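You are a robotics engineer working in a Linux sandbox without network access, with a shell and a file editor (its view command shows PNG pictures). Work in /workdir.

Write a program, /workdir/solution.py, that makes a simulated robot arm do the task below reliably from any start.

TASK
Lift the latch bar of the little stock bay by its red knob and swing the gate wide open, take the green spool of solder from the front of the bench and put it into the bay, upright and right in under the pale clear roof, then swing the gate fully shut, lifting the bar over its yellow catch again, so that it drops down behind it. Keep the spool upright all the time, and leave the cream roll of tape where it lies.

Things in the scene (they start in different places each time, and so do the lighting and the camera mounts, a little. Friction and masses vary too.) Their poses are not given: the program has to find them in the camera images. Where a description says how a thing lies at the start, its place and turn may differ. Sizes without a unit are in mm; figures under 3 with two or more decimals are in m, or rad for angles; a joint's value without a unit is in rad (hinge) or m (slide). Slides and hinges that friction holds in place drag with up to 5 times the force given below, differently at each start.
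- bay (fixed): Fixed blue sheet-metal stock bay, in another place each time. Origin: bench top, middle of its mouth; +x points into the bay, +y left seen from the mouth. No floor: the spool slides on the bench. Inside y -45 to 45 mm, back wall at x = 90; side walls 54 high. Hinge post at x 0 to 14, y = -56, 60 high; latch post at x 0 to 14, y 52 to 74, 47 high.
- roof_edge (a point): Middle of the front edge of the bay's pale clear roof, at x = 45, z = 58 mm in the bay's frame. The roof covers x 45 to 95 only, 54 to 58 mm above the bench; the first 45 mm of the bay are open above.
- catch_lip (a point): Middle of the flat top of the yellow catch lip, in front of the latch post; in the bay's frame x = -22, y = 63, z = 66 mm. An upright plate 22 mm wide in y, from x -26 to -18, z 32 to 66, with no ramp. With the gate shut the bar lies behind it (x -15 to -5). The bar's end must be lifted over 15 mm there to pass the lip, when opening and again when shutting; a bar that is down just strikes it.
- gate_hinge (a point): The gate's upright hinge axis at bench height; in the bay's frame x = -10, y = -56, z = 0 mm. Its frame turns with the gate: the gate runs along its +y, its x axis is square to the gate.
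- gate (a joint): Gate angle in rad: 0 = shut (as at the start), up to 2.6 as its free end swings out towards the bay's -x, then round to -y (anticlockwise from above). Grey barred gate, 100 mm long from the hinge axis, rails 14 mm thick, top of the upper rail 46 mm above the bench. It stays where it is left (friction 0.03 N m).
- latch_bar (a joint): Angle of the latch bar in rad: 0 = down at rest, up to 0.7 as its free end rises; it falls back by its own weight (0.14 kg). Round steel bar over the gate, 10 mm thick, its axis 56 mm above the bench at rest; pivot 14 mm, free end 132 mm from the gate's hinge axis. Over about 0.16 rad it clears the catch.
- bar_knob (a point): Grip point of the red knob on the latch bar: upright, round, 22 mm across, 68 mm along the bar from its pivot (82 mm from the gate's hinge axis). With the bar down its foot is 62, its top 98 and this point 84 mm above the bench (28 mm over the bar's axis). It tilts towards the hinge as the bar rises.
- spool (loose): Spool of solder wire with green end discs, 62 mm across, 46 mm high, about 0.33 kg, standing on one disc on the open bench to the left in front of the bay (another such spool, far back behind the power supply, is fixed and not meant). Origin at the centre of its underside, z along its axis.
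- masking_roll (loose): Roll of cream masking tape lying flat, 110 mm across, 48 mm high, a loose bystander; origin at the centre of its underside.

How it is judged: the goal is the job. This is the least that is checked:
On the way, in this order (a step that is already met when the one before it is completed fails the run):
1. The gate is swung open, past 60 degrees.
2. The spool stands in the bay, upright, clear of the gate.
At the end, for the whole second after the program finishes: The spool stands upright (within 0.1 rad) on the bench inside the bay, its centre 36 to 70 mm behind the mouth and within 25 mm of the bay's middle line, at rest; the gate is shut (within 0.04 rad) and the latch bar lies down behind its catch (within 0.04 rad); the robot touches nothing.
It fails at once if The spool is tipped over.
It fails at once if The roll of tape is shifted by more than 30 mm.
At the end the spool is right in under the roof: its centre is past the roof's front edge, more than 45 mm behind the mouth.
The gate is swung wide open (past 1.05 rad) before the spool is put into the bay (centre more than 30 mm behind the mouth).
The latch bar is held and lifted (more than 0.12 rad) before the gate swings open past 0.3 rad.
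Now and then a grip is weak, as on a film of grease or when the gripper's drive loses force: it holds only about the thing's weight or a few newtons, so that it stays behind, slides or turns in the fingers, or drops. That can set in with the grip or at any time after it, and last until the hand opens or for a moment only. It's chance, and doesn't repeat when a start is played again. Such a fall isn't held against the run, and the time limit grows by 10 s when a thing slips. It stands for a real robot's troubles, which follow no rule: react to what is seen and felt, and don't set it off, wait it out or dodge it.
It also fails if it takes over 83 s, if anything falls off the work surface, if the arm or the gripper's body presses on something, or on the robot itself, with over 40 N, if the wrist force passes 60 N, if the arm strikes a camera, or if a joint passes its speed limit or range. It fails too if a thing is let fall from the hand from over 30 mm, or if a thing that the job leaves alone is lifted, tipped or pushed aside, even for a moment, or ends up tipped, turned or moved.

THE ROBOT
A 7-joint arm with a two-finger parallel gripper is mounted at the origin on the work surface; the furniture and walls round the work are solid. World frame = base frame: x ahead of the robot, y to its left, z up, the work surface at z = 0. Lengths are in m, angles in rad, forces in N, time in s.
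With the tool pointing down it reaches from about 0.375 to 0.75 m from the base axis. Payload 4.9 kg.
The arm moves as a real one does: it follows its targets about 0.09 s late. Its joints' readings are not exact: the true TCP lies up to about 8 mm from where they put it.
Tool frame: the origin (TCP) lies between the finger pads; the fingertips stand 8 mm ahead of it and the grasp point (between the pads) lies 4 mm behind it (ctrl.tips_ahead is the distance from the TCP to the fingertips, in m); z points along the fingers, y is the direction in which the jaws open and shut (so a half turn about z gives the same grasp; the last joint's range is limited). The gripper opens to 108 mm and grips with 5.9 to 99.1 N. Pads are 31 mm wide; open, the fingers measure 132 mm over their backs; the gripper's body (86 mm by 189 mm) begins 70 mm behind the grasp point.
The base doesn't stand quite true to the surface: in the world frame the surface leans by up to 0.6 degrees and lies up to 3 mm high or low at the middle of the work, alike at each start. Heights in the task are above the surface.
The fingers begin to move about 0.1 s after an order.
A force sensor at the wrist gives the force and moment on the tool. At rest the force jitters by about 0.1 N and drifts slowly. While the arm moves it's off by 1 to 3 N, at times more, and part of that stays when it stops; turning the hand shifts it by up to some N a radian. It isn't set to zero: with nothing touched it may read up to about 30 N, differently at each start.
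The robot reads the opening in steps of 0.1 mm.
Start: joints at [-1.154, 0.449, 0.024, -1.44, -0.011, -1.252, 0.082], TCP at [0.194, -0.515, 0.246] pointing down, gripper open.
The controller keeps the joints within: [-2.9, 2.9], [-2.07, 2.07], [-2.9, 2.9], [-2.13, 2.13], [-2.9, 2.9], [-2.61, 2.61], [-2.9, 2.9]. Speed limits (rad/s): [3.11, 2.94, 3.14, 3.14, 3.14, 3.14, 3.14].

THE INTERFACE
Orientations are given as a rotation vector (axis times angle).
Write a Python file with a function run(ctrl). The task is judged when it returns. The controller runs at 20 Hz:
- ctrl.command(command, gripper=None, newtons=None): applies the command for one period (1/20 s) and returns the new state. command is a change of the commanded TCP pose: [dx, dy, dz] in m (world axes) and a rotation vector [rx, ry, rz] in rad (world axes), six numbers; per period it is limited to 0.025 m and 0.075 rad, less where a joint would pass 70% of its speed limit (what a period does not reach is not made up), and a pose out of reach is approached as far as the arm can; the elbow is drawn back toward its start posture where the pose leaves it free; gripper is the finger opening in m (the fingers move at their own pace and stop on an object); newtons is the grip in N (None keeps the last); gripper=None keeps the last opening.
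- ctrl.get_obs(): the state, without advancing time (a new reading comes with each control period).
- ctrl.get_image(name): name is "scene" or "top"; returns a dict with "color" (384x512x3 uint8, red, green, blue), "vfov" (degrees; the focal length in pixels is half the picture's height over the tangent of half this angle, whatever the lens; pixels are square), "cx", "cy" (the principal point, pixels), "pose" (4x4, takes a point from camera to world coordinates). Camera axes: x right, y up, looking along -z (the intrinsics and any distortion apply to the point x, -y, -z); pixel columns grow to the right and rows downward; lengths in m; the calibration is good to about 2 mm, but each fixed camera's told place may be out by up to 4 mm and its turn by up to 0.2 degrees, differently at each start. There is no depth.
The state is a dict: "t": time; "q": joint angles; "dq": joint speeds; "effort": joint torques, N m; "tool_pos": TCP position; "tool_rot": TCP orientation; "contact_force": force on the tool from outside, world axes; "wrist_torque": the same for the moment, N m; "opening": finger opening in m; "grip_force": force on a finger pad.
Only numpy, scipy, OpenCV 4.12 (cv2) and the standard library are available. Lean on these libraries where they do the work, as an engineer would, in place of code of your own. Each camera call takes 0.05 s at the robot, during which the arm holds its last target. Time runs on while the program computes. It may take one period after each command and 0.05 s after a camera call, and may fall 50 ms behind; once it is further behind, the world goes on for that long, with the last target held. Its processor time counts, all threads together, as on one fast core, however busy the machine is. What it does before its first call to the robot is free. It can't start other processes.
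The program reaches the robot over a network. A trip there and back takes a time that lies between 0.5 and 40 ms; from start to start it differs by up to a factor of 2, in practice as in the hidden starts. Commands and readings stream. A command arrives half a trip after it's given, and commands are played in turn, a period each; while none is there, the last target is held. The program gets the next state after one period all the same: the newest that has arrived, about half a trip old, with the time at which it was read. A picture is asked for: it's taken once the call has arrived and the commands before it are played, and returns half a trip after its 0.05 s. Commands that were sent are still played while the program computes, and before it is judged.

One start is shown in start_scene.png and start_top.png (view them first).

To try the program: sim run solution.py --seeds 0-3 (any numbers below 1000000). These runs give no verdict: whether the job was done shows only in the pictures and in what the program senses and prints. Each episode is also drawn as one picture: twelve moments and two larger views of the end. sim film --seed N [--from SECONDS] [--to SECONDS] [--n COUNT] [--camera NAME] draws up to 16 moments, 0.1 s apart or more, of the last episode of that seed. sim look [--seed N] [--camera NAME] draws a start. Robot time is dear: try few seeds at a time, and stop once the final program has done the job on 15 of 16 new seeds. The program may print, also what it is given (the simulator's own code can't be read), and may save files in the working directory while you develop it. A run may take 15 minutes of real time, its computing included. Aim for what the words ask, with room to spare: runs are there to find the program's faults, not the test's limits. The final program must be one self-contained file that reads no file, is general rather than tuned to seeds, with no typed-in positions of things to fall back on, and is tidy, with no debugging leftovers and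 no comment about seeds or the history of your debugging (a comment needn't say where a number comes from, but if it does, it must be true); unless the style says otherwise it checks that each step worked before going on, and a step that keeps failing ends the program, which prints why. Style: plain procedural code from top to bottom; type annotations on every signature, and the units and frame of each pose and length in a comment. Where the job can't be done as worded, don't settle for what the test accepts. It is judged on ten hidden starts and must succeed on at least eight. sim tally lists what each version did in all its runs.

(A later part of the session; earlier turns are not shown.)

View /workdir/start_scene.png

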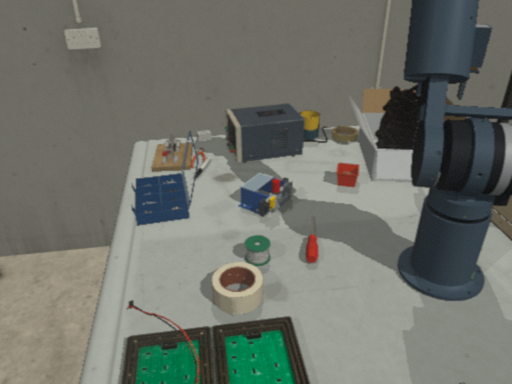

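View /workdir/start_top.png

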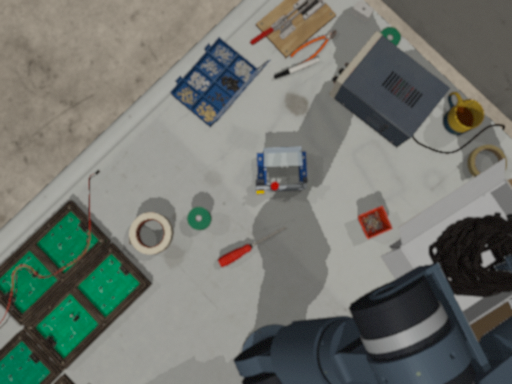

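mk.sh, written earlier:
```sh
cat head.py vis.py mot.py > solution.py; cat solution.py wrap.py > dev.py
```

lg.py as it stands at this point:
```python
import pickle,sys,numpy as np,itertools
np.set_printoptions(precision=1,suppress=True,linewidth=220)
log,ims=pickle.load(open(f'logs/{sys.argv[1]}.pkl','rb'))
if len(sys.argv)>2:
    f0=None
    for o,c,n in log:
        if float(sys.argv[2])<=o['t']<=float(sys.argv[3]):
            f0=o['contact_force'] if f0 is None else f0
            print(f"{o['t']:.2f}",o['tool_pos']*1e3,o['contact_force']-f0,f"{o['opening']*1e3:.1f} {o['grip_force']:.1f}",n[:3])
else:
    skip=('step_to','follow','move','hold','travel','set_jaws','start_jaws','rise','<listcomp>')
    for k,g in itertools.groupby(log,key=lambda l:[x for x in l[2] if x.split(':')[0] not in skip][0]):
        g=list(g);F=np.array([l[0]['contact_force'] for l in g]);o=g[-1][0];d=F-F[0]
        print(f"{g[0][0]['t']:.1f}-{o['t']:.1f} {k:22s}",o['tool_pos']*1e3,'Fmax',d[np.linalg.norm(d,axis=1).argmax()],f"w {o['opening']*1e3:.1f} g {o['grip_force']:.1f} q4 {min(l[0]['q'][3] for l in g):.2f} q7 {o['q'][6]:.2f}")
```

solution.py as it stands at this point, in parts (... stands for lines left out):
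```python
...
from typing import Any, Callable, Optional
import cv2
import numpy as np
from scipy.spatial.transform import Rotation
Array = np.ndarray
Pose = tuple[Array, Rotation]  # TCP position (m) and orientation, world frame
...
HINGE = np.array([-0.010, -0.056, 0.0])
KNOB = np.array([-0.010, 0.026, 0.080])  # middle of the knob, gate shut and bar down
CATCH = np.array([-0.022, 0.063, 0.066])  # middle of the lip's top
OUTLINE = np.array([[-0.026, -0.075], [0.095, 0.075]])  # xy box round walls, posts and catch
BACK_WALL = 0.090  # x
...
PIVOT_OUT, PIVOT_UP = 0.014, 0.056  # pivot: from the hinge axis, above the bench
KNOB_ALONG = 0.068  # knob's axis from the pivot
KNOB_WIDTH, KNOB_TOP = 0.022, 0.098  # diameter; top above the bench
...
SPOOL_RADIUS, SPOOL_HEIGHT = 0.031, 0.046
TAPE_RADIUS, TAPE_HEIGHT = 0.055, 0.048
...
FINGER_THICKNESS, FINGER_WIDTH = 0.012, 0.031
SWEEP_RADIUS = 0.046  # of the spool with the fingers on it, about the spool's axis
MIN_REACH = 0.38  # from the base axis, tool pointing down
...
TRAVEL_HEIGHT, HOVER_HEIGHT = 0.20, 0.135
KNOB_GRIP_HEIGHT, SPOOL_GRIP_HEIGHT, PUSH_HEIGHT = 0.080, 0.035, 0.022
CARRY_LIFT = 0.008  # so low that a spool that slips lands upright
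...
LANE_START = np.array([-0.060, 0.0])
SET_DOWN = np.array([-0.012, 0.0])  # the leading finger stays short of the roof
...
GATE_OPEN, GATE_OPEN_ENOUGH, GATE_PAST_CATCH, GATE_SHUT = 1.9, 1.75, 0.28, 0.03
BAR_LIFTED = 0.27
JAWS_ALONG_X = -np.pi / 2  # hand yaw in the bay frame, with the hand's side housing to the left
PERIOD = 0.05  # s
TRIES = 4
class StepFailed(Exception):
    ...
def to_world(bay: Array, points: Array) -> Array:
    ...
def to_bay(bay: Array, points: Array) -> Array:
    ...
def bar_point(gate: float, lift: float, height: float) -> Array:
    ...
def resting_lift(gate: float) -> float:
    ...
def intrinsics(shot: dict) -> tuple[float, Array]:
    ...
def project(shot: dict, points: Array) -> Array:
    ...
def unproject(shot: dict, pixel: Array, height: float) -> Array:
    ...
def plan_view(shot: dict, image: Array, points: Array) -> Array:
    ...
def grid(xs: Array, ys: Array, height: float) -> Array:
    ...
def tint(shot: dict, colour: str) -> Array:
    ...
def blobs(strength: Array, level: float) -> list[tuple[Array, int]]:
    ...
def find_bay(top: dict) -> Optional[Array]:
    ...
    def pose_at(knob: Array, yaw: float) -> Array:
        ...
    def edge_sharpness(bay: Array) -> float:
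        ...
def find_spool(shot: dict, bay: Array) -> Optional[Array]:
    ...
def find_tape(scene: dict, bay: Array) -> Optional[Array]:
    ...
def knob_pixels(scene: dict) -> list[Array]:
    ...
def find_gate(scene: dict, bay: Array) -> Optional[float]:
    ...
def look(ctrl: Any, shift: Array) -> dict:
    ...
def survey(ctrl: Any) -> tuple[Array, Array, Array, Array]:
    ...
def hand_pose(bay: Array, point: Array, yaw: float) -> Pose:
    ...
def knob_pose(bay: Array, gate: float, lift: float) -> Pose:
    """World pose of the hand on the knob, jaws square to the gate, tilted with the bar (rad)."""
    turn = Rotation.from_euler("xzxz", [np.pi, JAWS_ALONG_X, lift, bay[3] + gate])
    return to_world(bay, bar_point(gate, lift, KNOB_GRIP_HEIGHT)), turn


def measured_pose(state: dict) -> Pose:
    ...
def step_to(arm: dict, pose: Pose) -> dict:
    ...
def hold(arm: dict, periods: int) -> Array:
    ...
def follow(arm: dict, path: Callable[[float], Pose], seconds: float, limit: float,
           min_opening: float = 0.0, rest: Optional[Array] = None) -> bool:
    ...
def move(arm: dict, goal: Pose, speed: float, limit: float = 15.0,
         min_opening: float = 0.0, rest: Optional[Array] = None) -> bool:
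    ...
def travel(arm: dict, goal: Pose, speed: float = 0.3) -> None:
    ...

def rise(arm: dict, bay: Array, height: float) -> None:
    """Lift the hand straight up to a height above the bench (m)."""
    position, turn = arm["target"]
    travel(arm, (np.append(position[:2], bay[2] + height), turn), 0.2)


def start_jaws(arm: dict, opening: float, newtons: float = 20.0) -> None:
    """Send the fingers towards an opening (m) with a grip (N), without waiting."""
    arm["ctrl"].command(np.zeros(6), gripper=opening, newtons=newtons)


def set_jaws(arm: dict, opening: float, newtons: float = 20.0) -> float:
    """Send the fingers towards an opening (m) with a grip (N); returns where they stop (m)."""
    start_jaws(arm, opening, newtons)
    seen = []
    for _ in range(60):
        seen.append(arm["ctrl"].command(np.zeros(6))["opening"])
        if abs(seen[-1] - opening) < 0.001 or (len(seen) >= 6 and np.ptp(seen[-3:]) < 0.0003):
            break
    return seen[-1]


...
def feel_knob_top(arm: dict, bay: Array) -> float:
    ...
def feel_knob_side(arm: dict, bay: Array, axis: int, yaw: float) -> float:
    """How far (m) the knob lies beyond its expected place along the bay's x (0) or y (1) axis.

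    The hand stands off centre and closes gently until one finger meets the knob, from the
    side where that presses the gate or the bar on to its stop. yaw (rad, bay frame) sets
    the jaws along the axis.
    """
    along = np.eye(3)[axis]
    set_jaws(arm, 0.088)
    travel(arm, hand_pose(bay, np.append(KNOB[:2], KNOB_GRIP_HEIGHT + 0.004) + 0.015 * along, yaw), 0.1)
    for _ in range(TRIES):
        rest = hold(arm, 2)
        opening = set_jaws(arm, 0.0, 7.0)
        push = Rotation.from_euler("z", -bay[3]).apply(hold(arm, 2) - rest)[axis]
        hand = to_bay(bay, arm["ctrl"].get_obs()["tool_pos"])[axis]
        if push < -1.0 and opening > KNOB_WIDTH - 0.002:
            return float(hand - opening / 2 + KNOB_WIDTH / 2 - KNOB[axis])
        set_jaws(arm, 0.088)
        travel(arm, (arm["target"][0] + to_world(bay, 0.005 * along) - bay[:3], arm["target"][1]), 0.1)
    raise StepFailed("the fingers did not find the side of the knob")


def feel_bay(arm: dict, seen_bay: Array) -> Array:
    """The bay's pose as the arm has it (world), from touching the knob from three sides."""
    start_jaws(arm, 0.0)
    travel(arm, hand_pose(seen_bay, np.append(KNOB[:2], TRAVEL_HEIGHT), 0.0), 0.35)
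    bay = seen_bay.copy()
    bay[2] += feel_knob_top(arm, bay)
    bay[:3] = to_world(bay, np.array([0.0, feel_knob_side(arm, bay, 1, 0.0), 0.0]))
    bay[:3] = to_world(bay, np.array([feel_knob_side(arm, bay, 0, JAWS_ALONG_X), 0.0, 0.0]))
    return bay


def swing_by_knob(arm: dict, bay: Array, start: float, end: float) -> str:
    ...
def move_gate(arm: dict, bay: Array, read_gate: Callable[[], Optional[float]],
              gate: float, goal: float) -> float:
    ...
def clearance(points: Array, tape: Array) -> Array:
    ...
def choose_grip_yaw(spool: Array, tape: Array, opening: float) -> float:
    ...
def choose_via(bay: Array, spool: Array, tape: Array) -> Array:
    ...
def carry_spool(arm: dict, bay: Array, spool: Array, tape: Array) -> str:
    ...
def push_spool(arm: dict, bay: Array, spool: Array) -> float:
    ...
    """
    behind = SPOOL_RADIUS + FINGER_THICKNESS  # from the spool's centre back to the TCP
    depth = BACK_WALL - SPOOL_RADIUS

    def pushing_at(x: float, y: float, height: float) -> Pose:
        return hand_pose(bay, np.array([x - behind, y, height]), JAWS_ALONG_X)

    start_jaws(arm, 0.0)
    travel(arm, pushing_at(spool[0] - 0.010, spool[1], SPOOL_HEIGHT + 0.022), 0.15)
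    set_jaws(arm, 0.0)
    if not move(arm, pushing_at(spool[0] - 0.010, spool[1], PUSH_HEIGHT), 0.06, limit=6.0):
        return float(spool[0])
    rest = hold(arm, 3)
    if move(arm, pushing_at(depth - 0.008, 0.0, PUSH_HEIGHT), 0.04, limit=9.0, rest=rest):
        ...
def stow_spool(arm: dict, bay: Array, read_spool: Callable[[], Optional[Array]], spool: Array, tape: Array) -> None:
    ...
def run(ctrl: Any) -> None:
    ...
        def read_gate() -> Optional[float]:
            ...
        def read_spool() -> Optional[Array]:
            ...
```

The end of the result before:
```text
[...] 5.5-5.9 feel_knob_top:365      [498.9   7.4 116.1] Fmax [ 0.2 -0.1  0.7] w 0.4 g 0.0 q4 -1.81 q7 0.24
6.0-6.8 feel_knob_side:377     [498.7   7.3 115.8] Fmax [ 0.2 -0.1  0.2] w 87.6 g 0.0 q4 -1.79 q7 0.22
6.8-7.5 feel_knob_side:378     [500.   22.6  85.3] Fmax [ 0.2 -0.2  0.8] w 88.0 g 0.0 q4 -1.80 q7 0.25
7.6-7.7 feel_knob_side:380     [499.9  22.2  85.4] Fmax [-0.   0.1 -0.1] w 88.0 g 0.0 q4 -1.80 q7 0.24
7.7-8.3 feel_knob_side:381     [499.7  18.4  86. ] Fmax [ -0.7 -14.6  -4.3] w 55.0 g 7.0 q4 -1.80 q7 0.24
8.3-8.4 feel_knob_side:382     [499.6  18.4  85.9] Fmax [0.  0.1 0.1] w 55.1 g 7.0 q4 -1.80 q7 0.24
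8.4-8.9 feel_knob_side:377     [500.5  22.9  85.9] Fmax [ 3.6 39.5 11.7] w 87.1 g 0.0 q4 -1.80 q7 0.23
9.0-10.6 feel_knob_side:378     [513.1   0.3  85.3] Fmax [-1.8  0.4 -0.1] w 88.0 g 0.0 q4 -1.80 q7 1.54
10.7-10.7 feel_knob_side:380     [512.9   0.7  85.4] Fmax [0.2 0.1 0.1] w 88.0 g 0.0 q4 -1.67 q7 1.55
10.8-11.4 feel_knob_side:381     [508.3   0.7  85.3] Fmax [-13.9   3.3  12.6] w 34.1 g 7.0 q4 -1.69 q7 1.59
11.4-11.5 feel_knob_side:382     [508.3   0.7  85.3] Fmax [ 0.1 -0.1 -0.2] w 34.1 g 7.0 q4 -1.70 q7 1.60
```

```bash
cd /workdir; python3 lg.py 1 7.6 9.2 | cut -c1-75;  python3 lg.py 1 10.7 12| cut -c1-75
```

```text
7.60 [499.9  22.4  85.4] [0. 0. 0.] 88.0 0.0 ['hold:283', 'feel_knob_side:3
7.65 [499.9  22.2  85.4] [-0.   0.1 -0.1] 88.0 0.0 ['hold:283', 'feel_knob_
7.70 [499.8  22.2  85.5] [-0.1 -0.1 -0.1] 88.0 0.0 ['start_jaws:341', 'set_
7.75 [499.8  22.2  85.6] [-0.  -0.1 -0.2] 88.0 0.0 ['set_jaws:349', 'feel_k
7.80 [500.   22.2  85.7] [ 0.1  0.  -0.1] 86.4 0.0 ['set_jaws:349', 'feel_k
7.85 [500.2  22.3  85.9] [0.2 0.  0. ] 81.8 0.0 ['set_jaws:349', 'feel_knob
7.90 [500.3  22.3  86. ] [ 0.3  0.2 -0.1] 75.9 0.0 ['set_jaws:349', 'feel_k
7.95 [500.4  22.4  86.1] [ 0.1  0.3 -0.1] 69.4 0.0 ['set_jaws:349', 'feel_k
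8.00 [500.4  22.3  86.1] [-0.1 -8.6 -3.3] 62.9 7.1 ['set_jaws:349', 'feel_k
8.05 [500.1  20.7  86.1] [ -0.8 -14.7  -4.4] 59.6 7.1 ['set_jaws:349', 'fee
8.10 [499.8  19.4  86. ] [ -1.2 -14.9  -2.7] 57.0 7.1 ['set_jaws:349', 'fee
8.15 [499.7  18.7  85.9] [ -1.1 -14.4  -1.3] 55.6 7.0 ['set_jaws:349', 'fee
8.20 [499.7  18.4  85.9] [ -1.  -14.   -1.6] 55.0 7.0 ['set_jaws:349', 'fee
8.25 [499.6  18.3  85.9] [ -0.9 -13.9  -1.7] 55.0 7.0 ['set_jaws:349', 'fee
8.30 [499.7  18.4  86. ] [ -1.  -13.7  -1.7] 55.0 7.0 ['set_jaws:349', 'fee
8.35 [499.7  18.4  85.9] [ -1.1 -13.8  -1.8] 55.1 7.0 ['hold:283', 'feel_kn
8.40 [499.6  18.4  85.9] [ -1.1 -13.7  -1.8] 55.1 7.0 ['hold:283', 'feel_kn
8.45 [498.9  16.5  85.9] [ -3.3 -38.9 -11.7] 50.2 19.9 ['start_jaws:341', '
8.50 [497.8  13.5  85.8] [ -4.5 -40.2  -9.2] 44.0 20.0 ['set_jaws:349', 'fe
8.55 [497.8  13.3  85.8] [ -3.1 -18.6   0.2] 44.3 9.1 ['set_jaws:349', 'fee
8.60 [498.4  15.5  85.8] [ -2.4 -11.2   3.7] 48.9 5.5 ['set_jaws:349', 'fee
8.65 [499.4  18.2  85.9] [-0.6 -3.1  3.2] 54.8 1.6 ['set_jaws:349', 'feel_k
8.70 [500.1  20.6  85.8] [ 0.3  0.6 -0. ] 61.2 0.0 ['set_jaws:349', 'feel_k
8.75 [500.3  21.9  85.8] [-0.   0.4 -0.2] 67.7 0.0 ['set_jaws:349', 'feel_k
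8.80 [500.3  22.5  85.8] [0.1 0.1 0.1] 74.3 0.0 ['set_jaws:349', 'feel_knob
8.85 [500.4  22.9  85.8] [-0.2  0.1 -0.1] 80.8 0.0 ['set_jaws:349', 'feel_k
8.90 [500.5  23.   85.9] [ 0. -0.  0.] 85.4 0.0 ['set_jaws:349', 'feel_knob
8.95 [500.5  22.9  85.9] [ 0.  -0.1  0.2] 87.1 0.0 ['set_jaws:349', 'feel_k
9.00 [500.5  22.8  86. ] [ 0.  -0.3 -0. ] 87.7 0.0 ['step_to:278', 'follow:
9.05 [500.5  22.7  85.9] [-0.4 -0.1  0.2] 87.8 0.0 ['step_to:278', 'follow:
9.10 [500.7  22.6  86. ] [ 0.1 -0.2  0.4] 88.0 0.0 ['step_to:278', 'follow:
9.15 [500.9  22.4  85.9] [0.1 0.1 0.6] 88.0 0.0 ['step_to:278', 'follow:301
9.20 [501.2  21.9  86. ] [-0.4  0.4  0.5] 88.0 0.0 ['step_to:278', 'follow:
10.70 [512.9   0.7  85.4] [0. 0. 0.] 88.0 0.0 ['hold:283', 'feel_knob_side:
10.75 [512.9   0.6  85.5] [-0.1 -0.1 -0.2] 88.0 0.0 ['start_jaws:341', 'set
10.80 [512.9   0.4  85.7] [-0.  -0.3  0. ] 88.0 0.0 ['set_jaws:349', 'feel_
10.85 [513.    0.2  85.8] [-0.1 -0.  -0. ] 86.4 0.0 ['set_jaws:349', 'feel_
10.90 [512.9   0.1  85.8] [-0.2 -0.1  0.1] 81.8 0.0 ['set_jaws:349', 'feel_
10.95 [512.9   0.1  85.8] [-0.1 -0.   0.1] 75.9 0.0 ['set_jaws:349', 'feel_
11.00 [512.9   0.1  85.8] [ 0.  -0.1 -0. ] 69.4 0.0 ['set_jaws:349', 'feel_
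11.05 [512.9   0.1  85.8] [-0.1 -0.   0.1] 62.9 0.0 ['set_jaws:349', 'feel_
11.10 [512.8   0.1  85.8] [-0.1 -0.   0. ] 56.3 0.0 ['set_jaws:349', 'feel_
11.15 [512.9   0.1  85.8] [-0.1 -0.1  0. ] 49.8 0.0 ['set_jaws:349', 'feel_
11.20 [512.7   0.2  85.8] [-0.9  0.2  0.8] 43.1 3.3 ['set_jaws:349', 'feel_
11.25 [509.8   0.5  85.3] [-14.6   3.6  10.9] 36.9 7.2 ['set_jaws:349', 'fe
11.30 [508.5   0.7  85.2] [-14.    3.2  12.5] 34.4 7.0 ['set_jaws:349', 'fe
11.35 [508.3   0.7  85.3] [-13.9   2.5   8.2] 34.1 7.0 ['set_jaws:349', 'fe
11.40 [508.3   0.7  85.3] [-13.7   2.8   8.9] 34.1 7.0 ['set_jaws:349', 'fe
11.45 [508.3   0.7  85.3] [-13.6   2.8   9.4] 34.1 7.0 ['hold:283', 'feel_k
11.50 [508.3   0.7  85.3] [-13.6   2.7   9.3] 34.1 7.0 ['hold:283', 'feel_k
```

```bash
cd /workdir; python3 - <<'E'
s=open('mot.py').read()
s=s.replace('newtons: float = 20.0','newtons: Optional[float] = None').replace("with a grip (N)","with a grip (N; None keeps it)")
s=s.replace('Rotation.from_euler("xzxz", [np.pi, JAWS_ALONG_X, lift, bay[3] + gate])','Rotation.from_euler("xz", [lift, bay[3] + gate]) * Rotation.from_euler("xz", [np.pi, JAWS_ALONG_X])')
s=s.replace("set_jaws(arm, 0.0, 7.0)","set_jaws(arm, 0.0, 6.0)").replace('''    start_jaws(arm, 0.0)
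    travel(arm, hand_pose(seen''','''    start_jaws(arm, 0.0, 6.0)
    travel(arm, hand_pose(seen''')
open('mot.py','w').write(s)
E
sh mk.sh; sim run dev.py --seeds 4; python3 lg.py 2
```

```text
seed 4: ran (56.57 s)
  peaks (forces smoothed over 0.04 s; joint_speed as a share of its limit): {'wrist_N': 16.5, 'joint_speed': 0.57}
  printed:
    DBG offset [ 3.7434 -6.2781  1.2881  0.    ] [ 0.5055 -0.0192  0.     -0.1162] [-0.1179  0.2747] [-0.195  0.363] 11.45
    the way to the knob is blocked: the gate stands at 0.01 rad
    gate open at 1.89 rad
    DBG spool [-0.015  0.007  0.046]
    DBG depth 0.05942955083631175 None
    spool under the roof
    the gate was blocked or the knob slipped: the gate stands at 0.01 rad
    gate shut at 0.01 rad, bar down behind its catch
    log 2
seed 4 drawn, picture: /workdir/pics/film_16_4.png
1 run
0.2-0.2 feel_bay:393           [ 194.1 -514.4  246. ] Fmax [0. 0. 0.] w 107.6 g 0.0 q4 -1.44 q7 0.08
0.3-2.4 feel_bay:394           [498.    8.2 200.1] Fmax [-1.8 -1.4 -0.8] w 0.4 g 0.0 q4 -1.89 q7 0.33
2.5-2.5 feel_knob_top:360      [498.1   6.2 200.9] Fmax [ 0.  -0.1 -0.3] w 0.4 g 0.0 q4 -1.75 q7 0.33
2.5-3.3 feel_knob_top:361      [497.8   7.2 119.9] Fmax [-0.1 -0.1 -1.9] w 0.4 g 0.0 q4 -1.83 q7 0.32
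3.4-5.4 feel_knob_top:362      [498.7   7.4 107.2] Fmax [-2.8  1.1 12. ] w 0.4 g 0.0 q4 -1.83 q7 0.25
5.5-5.9 feel_knob_top:365      [498.9   7.4 116.1] Fmax [ 0.2 -0.1  0.8] w 0.4 g 0.0 q4 -1.81 q7 0.24
6.0-6.8 feel_knob_side:377     [498.7   7.3 115.8] Fmax [ 0.2 -0.1  0.2] w 87.6 g 0.0 q4 -1.79 q7 0.22
6.8-7.5 feel_knob_side:378     [500.   22.6  85.3] Fmax [ 0.2 -0.2  0.8] w 88.0 g 0.0 q4 -1.80 q7 0.25
7.6-7.7 feel_knob_side:380     [499.9  22.2  85.4] Fmax [-0.   0.  -0.1] w 88.0 g 0.0 q4 -1.80 q7 0.24
7.7-8.3 feel_knob_side:381     [499.8  19.   86. ] Fmax [ -0.5 -12.6  -3. ] w 56.3 g 6.0 q4 -1.80 q7 0.24
8.3-8.4 feel_knob_side:382     [499.8  19.   86. ] Fmax [0.  0.1 0. ] w 56.4 g 6.0 q4 -1.80 q7 0.24
8.4-8.8 feel_knob_side:377     [500.4  23.   85.8] Fmax [ 1.  11.8  1.4] w 87.1 g 0.0 q4 -1.80 q7 0.23
8.9-10.5 feel_knob_side:378     [513.1   0.3  85.3] Fmax [-1.8  0.3 -0.2] w 88.0 g 0.0 q4 -1.80 q7 1.54
10.6-10.6 feel_knob_side:380     [513.    0.6  85.3] Fmax [ 0.1 -0.1 -0.2] w 88.0 g 0.0 q4 -1.67 q7 1.55
10.7-11.3 feel_knob_side:381     [509.    0.6  85.4] Fmax [-12.    3.2  10.1] w 35.5 g 6.0 q4 -1.69 q7 1.60
11.4-11.4 feel_knob_side:382     [509.    0.6  85.4] Fmax [-0.   0.1  0. ] w 35.7 g 6.0 q4 -1.70 q7 1.60
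11.5-11.5 move_gate:431          [509.    0.6  85.4] Fmax [0. 0. 0.] w 35.7 g 6.0 q4 -1.70 q7 1.60
11.6-11.8 move_gate:434          [509.3   0.3  85.6] Fmax [12.5 -2.5 -8.4] w 51.7 g 0.0 q4 -1.71 q7 1.62
11.9-11.9 move_gate:435          [509.9   0.3  85.8] Fmax [0.1 0.1 0.2] w 52.0 g 0.0 q4 -1.71 q7 1.63
12.0-12.7 move_gate:436          [510.    0.4 147.2] Fmax [-0.   0.8 -1.5] w 52.0 g 0.0 q4 -1.71 q7 1.67
12.8-12.8 move_gate:431          [509.9   0.4 146.7] Fmax [0. 0. 0.] w 52.0 g 0.0 q4 -1.66 q7 1.67
12.9-13.3 move_gate:433          [500.9   1.6 136.8] Fmax [-0.6 -0.1 -1.1] w 52.0 g 0.0 q4 -1.71 q7 1.67
13.3-14.2 move_gate:434          [501.    1.3  83.2] Fmax [ 0.4  0.1 -1. ] w 52.0 g 0.0 q4 -1.77 q7 1.68
14.3-14.7 swing_by_knob:407      [501.4   1.4  81.7] Fmax [-0.7 -0.3 -1.5] w 21.7 g 16.0 q4 -1.77 q7 1.69
14.8-14.8 swing_by_knob:410      [501.4   1.4  81.7] Fmax [-0.  0. -0.] w 21.7 g 16.0 q4 -1.77 q7 1.69
14.9-15.6 swing_by_knob:411      [500.2  -7.3  98.3] Fmax [-1.   6.   2.8] w 21.7 g 16.0 q4 -1.78 q7 1.37
15.6-19.2 swing_by_knob:417      [419.2 -93.8  99.4] Fmax [-1.1 -6.9 -5. ] w 21.7 g 16.0 q4 -1.82 q7 -0.10
19.3-20.2 swing_by_knob:421      [411.3 -97.7  84. ] Fmax [-2.5 -0.6  3.4] w 21.7 g 16.0 q4 -2.03 q7 -0.26
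20.2-20.6 move_gate:435          [413.4 -97.7  83.3] Fmax [ 6.7 -4.2 -1.8] w 51.3 g 0.0 q4 -2.04 q7 -0.29
20.7-21.4 move_gate:436          [413.5 -97.5 147.1] Fmax [-0.6 -0.6 -1.5] w 52.0 g 0.0 q4 -2.03 q7 -0.32
21.5-21.5 carry_spool:484        [412.9 -97.4 146.6] Fmax [0. 0. 0.] w 52.0 g 0.0 q4 -1.95 q7 -0.32
21.5-23.2 carry_spool:485        [423.1 261.4 135.6] Fmax [-1.5  2.1 -0.1] w 86.0 g 0.0 q4 -1.96 q7 2.04
23.3-24.0 carry_spool:486        [423.8 260.4  69.4] Fmax [ 0.1 -0.5 -1.4] w 86.0 g 0.0 q4 -1.78 q7 2.04
24.0-24.9 carry_spool:487        [423.8 260.6  37.6] Fmax [ 0.4 -0.2 -0.8] w 86.0 g 0.0 q4 -1.81 q7 2.05
25.0-25.4 carry_spool:489        [423.8 260.7  36.4] Fmax [-3.   0.1  0.4] w 61.1 g 35.0 q4 -1.81 q7 2.06
25.4-30.6 carry_spool:495        [496.3 -24.2  44.6] Fmax [-0.6  1.   0.4] w 61.1 g 35.0 q4 -2.04 q7 1.64
30.6-30.7 carry_spool:499        [497.2 -24.4  44.6] Fmax [-0.2  0.1  0.2] w 61.1 g 35.0 q4 -1.81 q7 1.64
30.8-31.9 carry_spool:498        [497.5 -24.6  37.3] Fmax [-2.4  2.  21.2] w 61.1 g 35.0 q4 -1.82 q7 1.65
32.0-32.2 carry_spool:500        [497.6 -24.6  38. ] Fmax [-0.  -0.1  3.5] w 73.2 g 0.0 q4 -1.82 q7 1.66
32.3-33.0 stow_spool:534         [497.6 -24.8 117.5] Fmax [-0.3  0.4  1.9] w 74.0 g 0.0 q4 -1.82 q7 1.67
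33.2-33.2 push_spool:515         [497.3 -24.4 116.7] Fmax [0. 0. 0.] w 74.0 g 0.0 q4 -1.76 q7 1.68
33.2-34.1 push_spool:516         [442.8 -10.8  70.1] Fmax [ 0.9 -0.1  1.1] w 0.4 g 0.0 q4 -1.96 q7 1.69
34.1-34.2 push_spool:517         [443.  -10.8  70.1] Fmax [-0.1 -0.   0.2] w 0.4 g 0.0 q4 -1.96 q7 1.69
34.2-35.2 push_spool:518         [442.2 -10.9  24.8] Fmax [ 0.2 -0.5  0.4] w 0.4 g 0.0 q4 -1.99 q7 1.67
35.3-35.4 push_spool:520         [442.4 -10.9  23.6] Fmax [-0.1 -0.4  0.1] w 0.4 g 0.0 q4 -1.99 q7 1.67
35.4-37.6 push_spool:521         [516.3 -26.5  23.7] Fmax [-1.2 -0.3  0.6] w 0.4 g 0.5 q4 -1.99 q7 1.67
37.6-38.8 push_spool:522         [525.5 -27.8  23.7] Fmax [-6.   1.4  7.6] w 0.4 g 1.5 q4 -1.77 q7 1.68
38.8-39.3 push_spool:524         [517.9 -27.   24. ] Fmax [ 2.8 -1.4 -2.1] w 0.4 g 0.0 q4 -1.77 q7 1.68
39.4-40.3 stow_spool:537         [517.8 -26.7 137.5] Fmax [ 0.6  0.7 -1.5] w 0.4 g 0.0 q4 -1.77 q7 1.69
40.4-40.4 move_gate:431          [517.5 -26.6 136.8] Fmax [0. 0. 0.] w 0.4 g 0.0 q4 -1.68 q7 1.69
40.5-42.3 move_gate:433          [412.1 -97.  136.7] Fmax [ 1.  -1.1  0.1] w 52.0 g 0.0 q4 -2.02 q7 -0.26
42.4-43.3 move_gate:434          [412.1 -96.4  83.2] Fmax [ 0.1 -0.5 -0.8] w 52.0 g 0.0 q4 -2.05 q7 -0.28
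43.3-43.8 swing_by_knob:407      [412.5 -96.6  82. ] Fmax [-1.6  0.5  4.5] w 21.7 g 16.0 q4 -2.05 q7 -0.30
43.8-43.9 swing_by_knob:410      [412.5 -96.6  81.9] Fmax [-0.1 -0.1  0.6] w 21.7 g 16.0 q4 -2.04 q7 -0.31
43.9-44.6 swing_by_knob:411      [420.4 -94.9  97.3] Fmax [ 2.3 -1.5 -8.4] w 21.7 g 16.1 q4 -2.04 q7 -0.21
44.7-48.5 swing_by_knob:417      [499.5  -9.4  98.4] Fmax [ -3.7  -5.6 -10.5] w 21.7 g 16.0 q4 -1.77 q7 1.28
48.6-49.0 move_gate:435          [499.7  -9.1  99. ] Fmax [2.7 3.1 4.6] w 51.3 g 0.0 q4 -1.74 q7 1.29
49.0-49.6 move_gate:436          [499.9  -9.2 147.6] Fmax [-0.5 -0.1  2.1] w 52.0 g 0.0 q4 -1.74 q7 1.35
49.7-49.7 move_gate:431          [500.   -9.3 147.2] Fmax [0. 0. 0.] w 52.0 g 0.0 q4 -1.70 q7 1.36
49.8-50.4 move_gate:433          [501.    4.  136.2] Fmax [-0.8 -1.8  0.4] w 52.0 g 0.0 q4 -1.71 q7 1.69
50.4-51.3 move_gate:434          [501.    1.3  83.2] Fmax [-0.2 -0.2  0.7] w 52.0 g 0.0 q4 -1.77 q7 1.69
51.4-51.8 swing_by_knob:407      [501.2   1.5  81.6] Fmax [-0.1 -0.3 -1.2] w 21.7 g 16.0 q4 -1.78 q7 1.70
51.9-51.9 swing_by_knob:410      [501.2   1.5  81.6] Fmax [-0.1  0.   0. ] w 21.7 g 16.0 q4 -1.78 q7 1.70
52.0-52.7 swing_by_knob:411      [500.   -7.2  98.3] Fmax [-0.8  6.6  2.9] w 21.7 g 16.0 q4 -1.78 q7 1.38
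52.7-53.0 swing_by_knob:417      [500.4  -7.7  99.2] Fmax [-2.5 -5.7 -5.3] w 21.7 g 16.0 q4 -1.77 q7 1.37
53.1-54.0 swing_by_knob:421      [501.8   0.7  83.6] Fmax [ 1.1 -5.   0.5] w 21.7 g 16.0 q4 -1.78 q7 1.68
54.0-54.4 move_gate:435          [503.8   0.7  83.3] Fmax [3.6 4.7 3.5] w 51.3 g 0.0 q4 -1.78 q7 1.70
54.5-55.2 move_gate:436          [503.    0.6 147.4] Fmax [-0.7  0.7 -1.2] w 52.0 g 0.0 q4 -1.78 q7 1.72
```

View /workdir/pics/film_16_4.png

```bash
cd /workdir; python3 lg.py 2 14.7 20.6 | cut -c1-60 | awk 'NR%2';echo;  python3 lg.py 2 43.8 49| cut -c1-60| awk 'NR%2'; python3 lg.py 2 25.3 32.3| cut -c1-60| awk 'NR%4==0'
cat > im.py <<'E'
import pickle,sys,cv2,numpy as np
log,ims=pickle.load(open(f'logs/{sys.argv[1]}.pkl','rb'))
t=[]
for T,n,i in ims[2:]:
    a=cv2.resize(i['color'][125:235,190:340],None,fx=3.4,fy=3.4,interpolation=2); cv2.putText(a,f'{T:.1f}',(5,20),0,.7,(255,255,0)); t.append(a)
while len(t)%3: t.append(0*t[0])
cv2.imwrite('o.png',np.vstack([np.hstack(t[k:k+3]) for k in range(0,len(t),3)])[:,:,::-1])
E
python3 im.py 2
```

View /workdir/o.png

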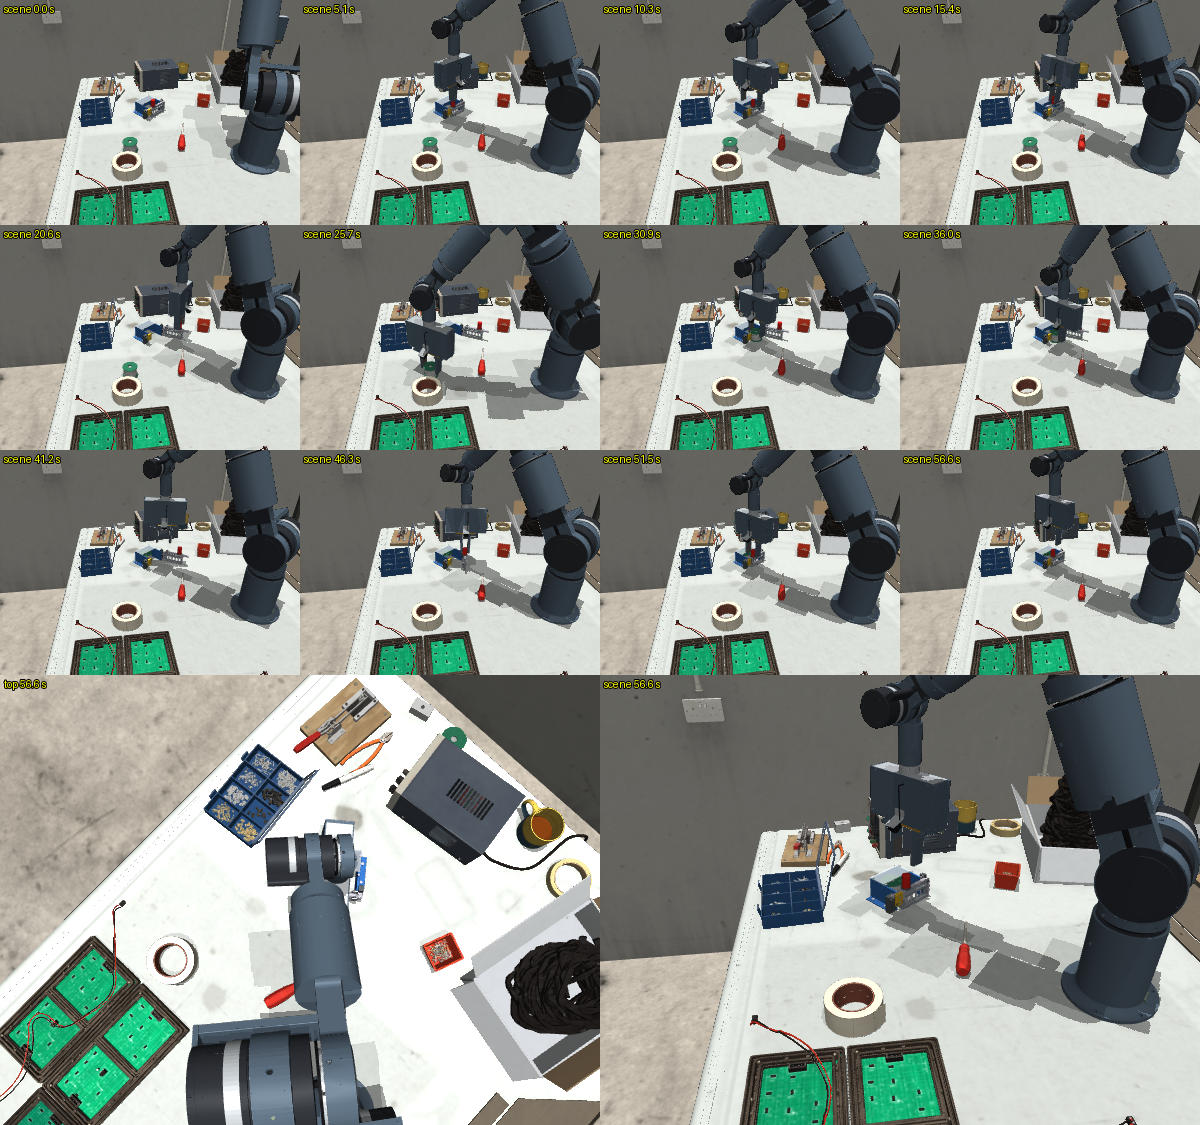

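```text
14.72 [501.4   1.4  81.7] [0. 0. 0.] 21.7 16.0 ['set_jaws:34
14.82 [501.4   1.4  81.7] [ 0.  -0.1 -0. ] 21.7 16.0 ['hold:
14.92 [501.4   1.4  81.8] [ 0.3  0.  -0.2] 21.7 16.0 ['step_
15.02 [501.2   1.3  82.2] [-0.6 -2.9 -1.3] 21.7 16.0 ['step_
15.12 [500.9   0.5  84.2] [-0.6 -3.2 -1.5] 21.7 16.0 ['step_
15.22 [500.7  -1.   87.7] [-1.3 -1.9 -1.4] 21.7 16.0 ['step_
15.32 [500.5  -2.9  91.4] [ 0.2  0.7 -0.6] 21.7 16.0 ['step_
15.42 [500.2  -4.8  94.8] [-0.5  2.   0.6] 21.7 16.0 ['step_
15.52 [500.2  -6.7  97.5] [-0.8  4.8  1.8] 21.7 16.0 ['step_
15.62 [500.2  -7.6  98.8] [-0.9  6.5  3.1] 21.7 16.0 ['step_
15.72 [500.1  -7.7  99.1] [-0.6  4.1  1.5] 21.7 16.0 ['step_
15.82 [499.3  -7.6  99.1] [-1.3  1.6 -1. ] 21.7 16.0 ['step_
15.92 [497.9  -7.3  99. ] [-1.2  0.  -1.9] 21.7 16.0 ['step_
16.02 [496.2  -7.1  98.9] [-1.9 -0.5 -1.9] 21.7 16.0 ['step_
16.12 [494.5  -7.   98.9] [-1.6  0.3 -1.5] 21.7 16.0 ['step_
16.22 [492.8  -7.   99. ] [-2.4  0.4 -1.5] 21.7 16.0 ['step_
16.32 [491.1  -7.   99. ] [-2.6  0.2 -1.5] 21.7 16.0 ['step_
16.42 [489.4  -7.   99.1] [-2.9  0.9 -1.1] 21.7 16.0 ['step_
16.52 [487.6  -7.1  99.1] [-2.7  0.9 -0.9] 21.7 16.0 ['step_
16.62 [485.8  -7.2  99.1] [-2.2  0.9 -1.1] 21.7 16.0 ['step_
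16.72 [484.   -7.3  99.1] [-2.6  1.6 -0.9] 21.7 16.0 ['step_
16.82 [482.4  -7.6  99.1] [-2.9  1.9 -0. ] 21.7 16.0 ['step_
16.92 [481.3  -7.7  99.2] [-2.6  2.1 -0.3] 21.7 16.0 ['step_
17.02 [480.8  -7.8  99.2] [-2.1  2.5 -0.2] 21.7 16.0 ['step_
17.12 [479.3  -8.1  99.3] [-2.5  3.5  0.4] 21.7 16.0 ['step_
17.22 [476.1  -8.7  99.3] [-2.4  3.2  0.9] 21.7 16.0 ['step_
17.32 [471.2 -10.   99.4] [-3.1  4.   1.8] 21.7 16.0 ['step_
17.42 [465.8 -11.8  99.5] [-3.2  3.6  1.7] 21.7 16.0 ['step_
17.52 [460.5 -14.   99.6] [-3.7  4.9  1.8] 21.7 16.0 ['step_
17.62 [455.4 -16.7  99.7] [-3.5  4.3  2. ] 21.7 16.0 ['step_
17.72 [450.5 -19.8  99.8] [-3.1  5.3  2.2] 21.7 16.0 ['step_
17.82 [445.8 -23.2  99.8] [-4.2  5.   2.9] 21.7 16.0 ['step_
17.92 [441.4 -26.9  99.8] [-4.6  6.1  2.7] 21.7 16.0 ['step_
18.02 [437.3 -31.1  99.8] [-4.4  6.4  3.4] 21.7 16.0 ['step_
18.12 [433.6 -35.5  99.8] [-3.8  6.5  3.8] 21.7 16.0 ['step_
18.22 [430.2 -40.2  99.8] [-5.3  6.3  3.3] 21.7 16.0 ['step_
18.32 [427.2 -45.2  99.8] [-6.2  6.4  3.4] 21.7 16.0 ['step_
18.42 [424.6 -50.5  99.9] [-6.6  6.3  5.1] 21.7 16.0 ['step_
18.52 [422.4 -56.   99.9] [-6.3  7.1  5.4] 21.7 16.0 ['step_
18.62 [420.6 -61.8  99.9] [-7.1  7.8  6.5] 21.7 16.0 ['step_
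18.72 [419.3 -67.6  99.8] [-7.6  6.9  6.9] 21.7 16.0 ['step_
18.82 [418.5 -73.5  99.7] [-7.   6.9  6.1] 21.7 16.0 ['step_
18.92 [418.  -79.4  99.6] [-7.1  5.8  6.3] 21.7 16.0 ['step_
19.02 [418.  -85.3  99.4] [-6.9  6.   7.4] 21.7 16.0 ['step_
19.12 [418.5 -90.5  99.3] [-7.7  4.1  6.5] 21.7 16.0 ['step_
19.22 [419.2 -93.8  99.4] [-7.4  3.4  6.8] 21.7 16.0 ['step_
19.32 [419.5 -95.3  99.5] [-6.9  4.3  6.3] 21.7 16.0 ['step_
19.42 [419.1 -95.9  98.7] [-9.2  3.6  8.8] 21.7 16.0 ['step_
19.52 [418.  -96.2  97. ] [-9.   3.   9.2] 21.7 16.0 ['step_
19.62 [416.8 -96.5  95.1] [-8.2  3.4  7.8] 21.7 16.0 ['step_
19.72 [415.7 -96.8  93.2] [-8.4  2.8  6.2] 21.7 16.0 ['step_
19.82 [414.5 -97.   91. ] [-8.2  1.9  6. ] 21.7 16.0 ['step_
19.92 [413.3 -97.2  88.6] [-8.1  0.8  6. ] 21.7 16.0 ['step_
20.02 [412.2 -97.4  86.3] [-7.6  0.9  4.9] 21.7 16.0 ['step_
20.12 [411.5 -97.5  84.5] [-6.8  3.1  3.7] 21.7 16.0 ['step_
20.22 [411.1 -97.8  83.6] [-6.1  3.6  3.4] 21.7 16.0 ['start
20.32 [411.8 -98.   83.5] [-0.8 -0.6  1.4] 23.3 0.0 ['set_ja
20.42 [413.6 -98.2  83.8] [ 0.3 -0.4  1.4] 34.0 0.0 ['set_ja
20.52 [413.6 -97.9  83.6] [ 0.2 -0.3  1.5] 46.8 0.0 ['set_ja

43.83 [412.5 -96.6  82. ] [0. 0. 0.] 21.7 16.0 ['hold:283', 
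43.92 [412.5 -96.6  81.9] [-0.3  0.2  1.1] 21.7 16.0 ['step_
44.02 [412.6 -96.6  82.2] [ 2.  -1.  -5.8] 21.7 16.0 ['step_
44.12 [413.2 -96.3  83.8] [ 2.9 -0.3 -6.8] 21.7 16.0 ['step_
44.23 [414.4 -96.1  86.7] [ 2.  -1.3 -7.3] 21.7 16.0 ['step_
44.33 [416.  -95.8  89.9] [ 0.5 -1.9 -5.9] 21.7 16.0 ['step_
44.42 [417.7 -95.5  93.1] [ 1.3  0.  -5.7] 21.7 16.0 ['step_
44.52 [419.4 -95.1  95.9] [ 0.1 -1.2 -3.3] 21.7 16.1 ['step_
44.62 [420.4 -94.9  97.3] [-0.6 -1.4 -1.9] 21.7 16.1 ['step_
44.73 [420.7 -94.5  97.9] [-0.6 -2.3 -2.7] 21.7 16.0 ['step_
44.83 [420.9 -93.4  98.5] [ 1.2 -1.6 -5.8] 21.7 16.0 ['step_
44.92 [420.8 -90.1  99.2] [ 1.5 -1.8 -8. ] 21.7 16.0 ['step_
45.02 [420.4 -85.1  99.3] [ 1.8 -2.1 -8.8] 21.7 16.0 ['step_
45.12 [420.1 -79.6  99.3] [ 1.6 -2.3 -8.7] 21.7 16.0 ['step_
45.23 [420.4 -74.   99.2] [ 1.4 -2.7 -8.2] 21.7 16.0 ['step_
45.33 [421.1 -68.5  99.2] [ 1.3 -3.4 -8.3] 21.7 16.0 ['step_
45.42 [422.2 -63.   99.2] [ 1.1 -3.8 -9.3] 21.7 16.0 ['step_
45.52 [423.7 -57.6  99.2] [ 0.5 -4.4 -8.9] 21.7 16.0 ['step_
45.62 [425.7 -52.4  99.2] [  1.6  -5.  -10.5] 21.7 16.0 ['st
45.73 [428.1 -47.3  99.2] [  1.4  -5.7 -10.4] 21.7 16.0 ['st
45.83 [430.9 -42.5  99.2] [  1.5  -6.  -10. ] 21.7 16.0 ['st
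45.92 [434.  -37.9  99.2] [  0.7  -5.6 -10.2] 21.7 16.0 ['st
46.02 [437.5 -33.5  99.2] [  0.3  -6.4 -10.4] 21.7 16.0 ['st
46.12 [441.4 -29.4  99.1] [ -0.1  -6.1 -10.1] 21.7 16.0 ['st
46.23 [445.6 -25.6  99.1] [ -0.3  -6.5 -10.5] 21.7 16.0 ['st
46.33 [450.  -22.1  99.1] [ -1.1  -6.5 -10.6] 21.7 16.0 ['st
46.42 [454.7 -19.   99.1] [ -0.7  -6.4 -11.5] 21.7 16.0 ['st
46.52 [459.6 -16.3  98.9] [ -1.6  -5.5 -10.4] 21.7 16.0 ['st
46.62 [464.7 -13.9  98.8] [ -1.7  -5.7 -10.1] 21.7 16.0 ['st
46.73 [470.1 -12.   98.7] [ -2.8  -5.3 -10. ] 21.7 16.0 ['st
46.83 [475.2 -10.5  98.6] [-2.6 -4.  -9.3] 21.7 16.0 ['step_
46.92 [478.6  -9.8  98.5] [-3.1 -4.7 -9.7] 21.7 16.0 ['step_
47.02 [479.9  -9.6  98.5] [ -2.8  -7.1 -11. ] 21.7 16.0 ['st
47.12 [480.7  -9.4  98.5] [ -3.2  -7.3 -10.9] 21.7 16.0 ['st
47.23 [481.7  -9.3  98.5] [ -3.   -6.4 -10.2] 21.7 16.0 ['st
47.33 [483.2  -9.2  98.5] [ -3.6  -5.6 -10.2] 21.7 16.0 ['st
47.42 [484.9  -9.   98.5] [ -3.3  -5.4 -10. ] 21.7 16.0 ['st
47.52 [486.7  -8.8  98.4] [ -3.7  -5.8 -10.3] 21.7 16.0 ['st
47.62 [488.4  -8.8  98.4] [ -3.5  -5.9 -10.3] 21.7 16.0 ['st
47.73 [490.2  -8.7  98.4] [ -3.8  -5.9 -10.7] 21.7 16.0 ['st
47.83 [491.9  -8.7  98.4] [ -3.5  -5.5 -10.7] 21.7 16.0 ['st
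47.92 [493.7  -8.7  98.4] [ -4.   -5.2 -10.4] 21.7 16.0 ['st
48.02 [495.5  -8.8  98.3] [ -4.2  -5.7 -10.2] 21.7 16.0 ['st
48.12 [497.2  -8.9  98.3] [ -4.6  -5.9 -10.6] 21.7 16.0 ['st
48.23 [498.8  -9.1  98.3] [ -4.6  -5.6 -10.3] 21.7 16.0 ['st
48.33 [499.9  -9.2  98.3] [ -4.6  -7.8 -12.1] 21.7 16.0 ['st
48.42 [500.   -9.4  98.3] [-2.5 -2.  -7.7] 21.7 16.0 ['hold:
48.52 [499.5  -9.4  98.4] [-2.1 -2.4 -8.6] 21.7 16.0 ['hold:
48.62 [499.2  -9.5  98.6] [-2.  -2.8 -9.4] 21.7 16.0 ['set_j
48.73 [500.   -8.8  99. ] [ 0.9  0.1 -4.7] 27.9 0.0 ['set_ja
48.83 [500.1  -8.7  99.2] [ 0.7  0.2 -4.4] 40.3 0.0 ['set_ja
48.92 [499.8  -9.   99. ] [ 0.7  0.1 -4.5] 50.2 0.0 ['set_ja
25.48 [423.8 260.7  36.5] [-0.4 -0.2 -0.9] 61.1 35.0 ['step_
25.68 [423.4 260.3  39.4] [-0.3 -0.2 -1.3] 61.1 35.0 ['step_
25.88 [424.1 260.8  44.7] [-0.  -0.2 -0.5] 61.1 35.0 ['step_
26.08 [423.9 256.7  44.7] [-0.2  0.4 -0.9] 61.1 35.0 ['step_
26.28 [423.3 238.7  44.7] [-0.4  0.1 -1.3] 61.1 35.0 ['step_
26.48 [423.1 218.5  44.9] [-1.   0.1 -0.8] 61.1 35.0 ['step_
26.68 [422.4 198.9  44.8] [ 0.4  0.1 -0.6] 61.1 35.0 ['step_
26.88 [421.9 179.2  44.8] [-0.6  0.3 -0.3] 61.1 35.0 ['step_
27.08 [421.3 159.4  44.8] [-0.2  0.2 -0.9] 61.1 35.0 ['step_
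27.28 [420.8 139.6  44.8] [-0.7  0.3 -0.9] 61.1 35.0 ['step_
27.48 [420.2 119.8  44.8] [-0.2 -0.4 -1.2] 61.1 35.0 ['step_
27.68 [419.7 100.   44.8] [-0.6 -0.4 -0.5] 61.1 35.0 ['step_
27.88 [419.2  80.2  44.8] [-0.3  0.2 -0.3] 61.1 35.0 ['step_
28.08 [418.6  60.4  44.8] [-0.6  0.4 -0.9] 61.1 35.0 ['step_
28.28 [418.1  40.7  44.8] [-0.4 -0.4 -0.7] 61.1 35.0 ['step_
28.48 [417.5  20.9  44.8] [-0.4 -0.2 -1. ] 61.1 35.0 ['step_
28.68 [417.1   5.3  44.8] [-0.3 -1.3 -0.6] 61.1 35.0 ['step_
28.88 [418.5   2.2  45.2] [-0.9  0.5 -0.7] 61.1 35.0 ['step_
29.08 [431.6  -5.7  45.2] [-0.4  0.5 -0.6] 61.1 35.0 ['step_
29.28 [445.9 -16.6  44.4] [ 0. -1. -1.] 61.1 35.0 ['step_to:
29.48 [449.7 -19.   44.6] [-0.5  0.1 -0.9] 61.1 35.0 ['step_
29.68 [455.7 -19.1  45.1] [-0.2 -0.1 -0.8] 61.1 35.0 ['step_
29.88 [465.2 -20.5  44.7] [-0.1 -0.3 -0.4] 61.1 35.0 ['step_
30.08 [474.7 -21.7  44.7] [-0.5  0.  -0.7] 61.1 35.0 ['step_
30.28 [484.2 -22.8  44.8] [-0.4  0.2 -0.9] 61.1 35.0 ['step_
30.48 [493.4 -23.9  44.7] [ 0.1  0.4 -1. ] 61.1 35.0 ['step_
30.68 [497.2 -24.4  44.6] [-0.3  0.2 -0.7] 61.1 35.0 ['hold:
30.88 [497.3 -24.3  44.4] [-0.3  0.2 -0.9] 61.1 35.0 ['step_
31.08 [497.6 -24.3  43.9] [-0.4  0.2 -1.1] 61.1 35.0 ['step_
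31.28 [497.6 -24.3  41.9] [-0.2 -0.2 -0.8] 61.1 35.0 ['step_
31.48 [497.4 -24.3  39.6] [-0.3 -0.1 -0.9] 61.1 35.0 ['step_
31.68 [497.4 -24.3  37.6] [-0.3 -0.  -0.6] 61.1 35.0 ['step_
31.88 [497.5 -24.5  37.3] [-0.2 -0.2 -0.8] 61.1 35.0 ['hold:
32.08 [497.3 -24.6  37.4] [-0.2 -0.2  2.5] 62.6 0.0 ['set_ja
32.28 [497.6 -24.6  38. ] [-0.3 -0.2  2.2] 73.7 0.0 ['step_t
```

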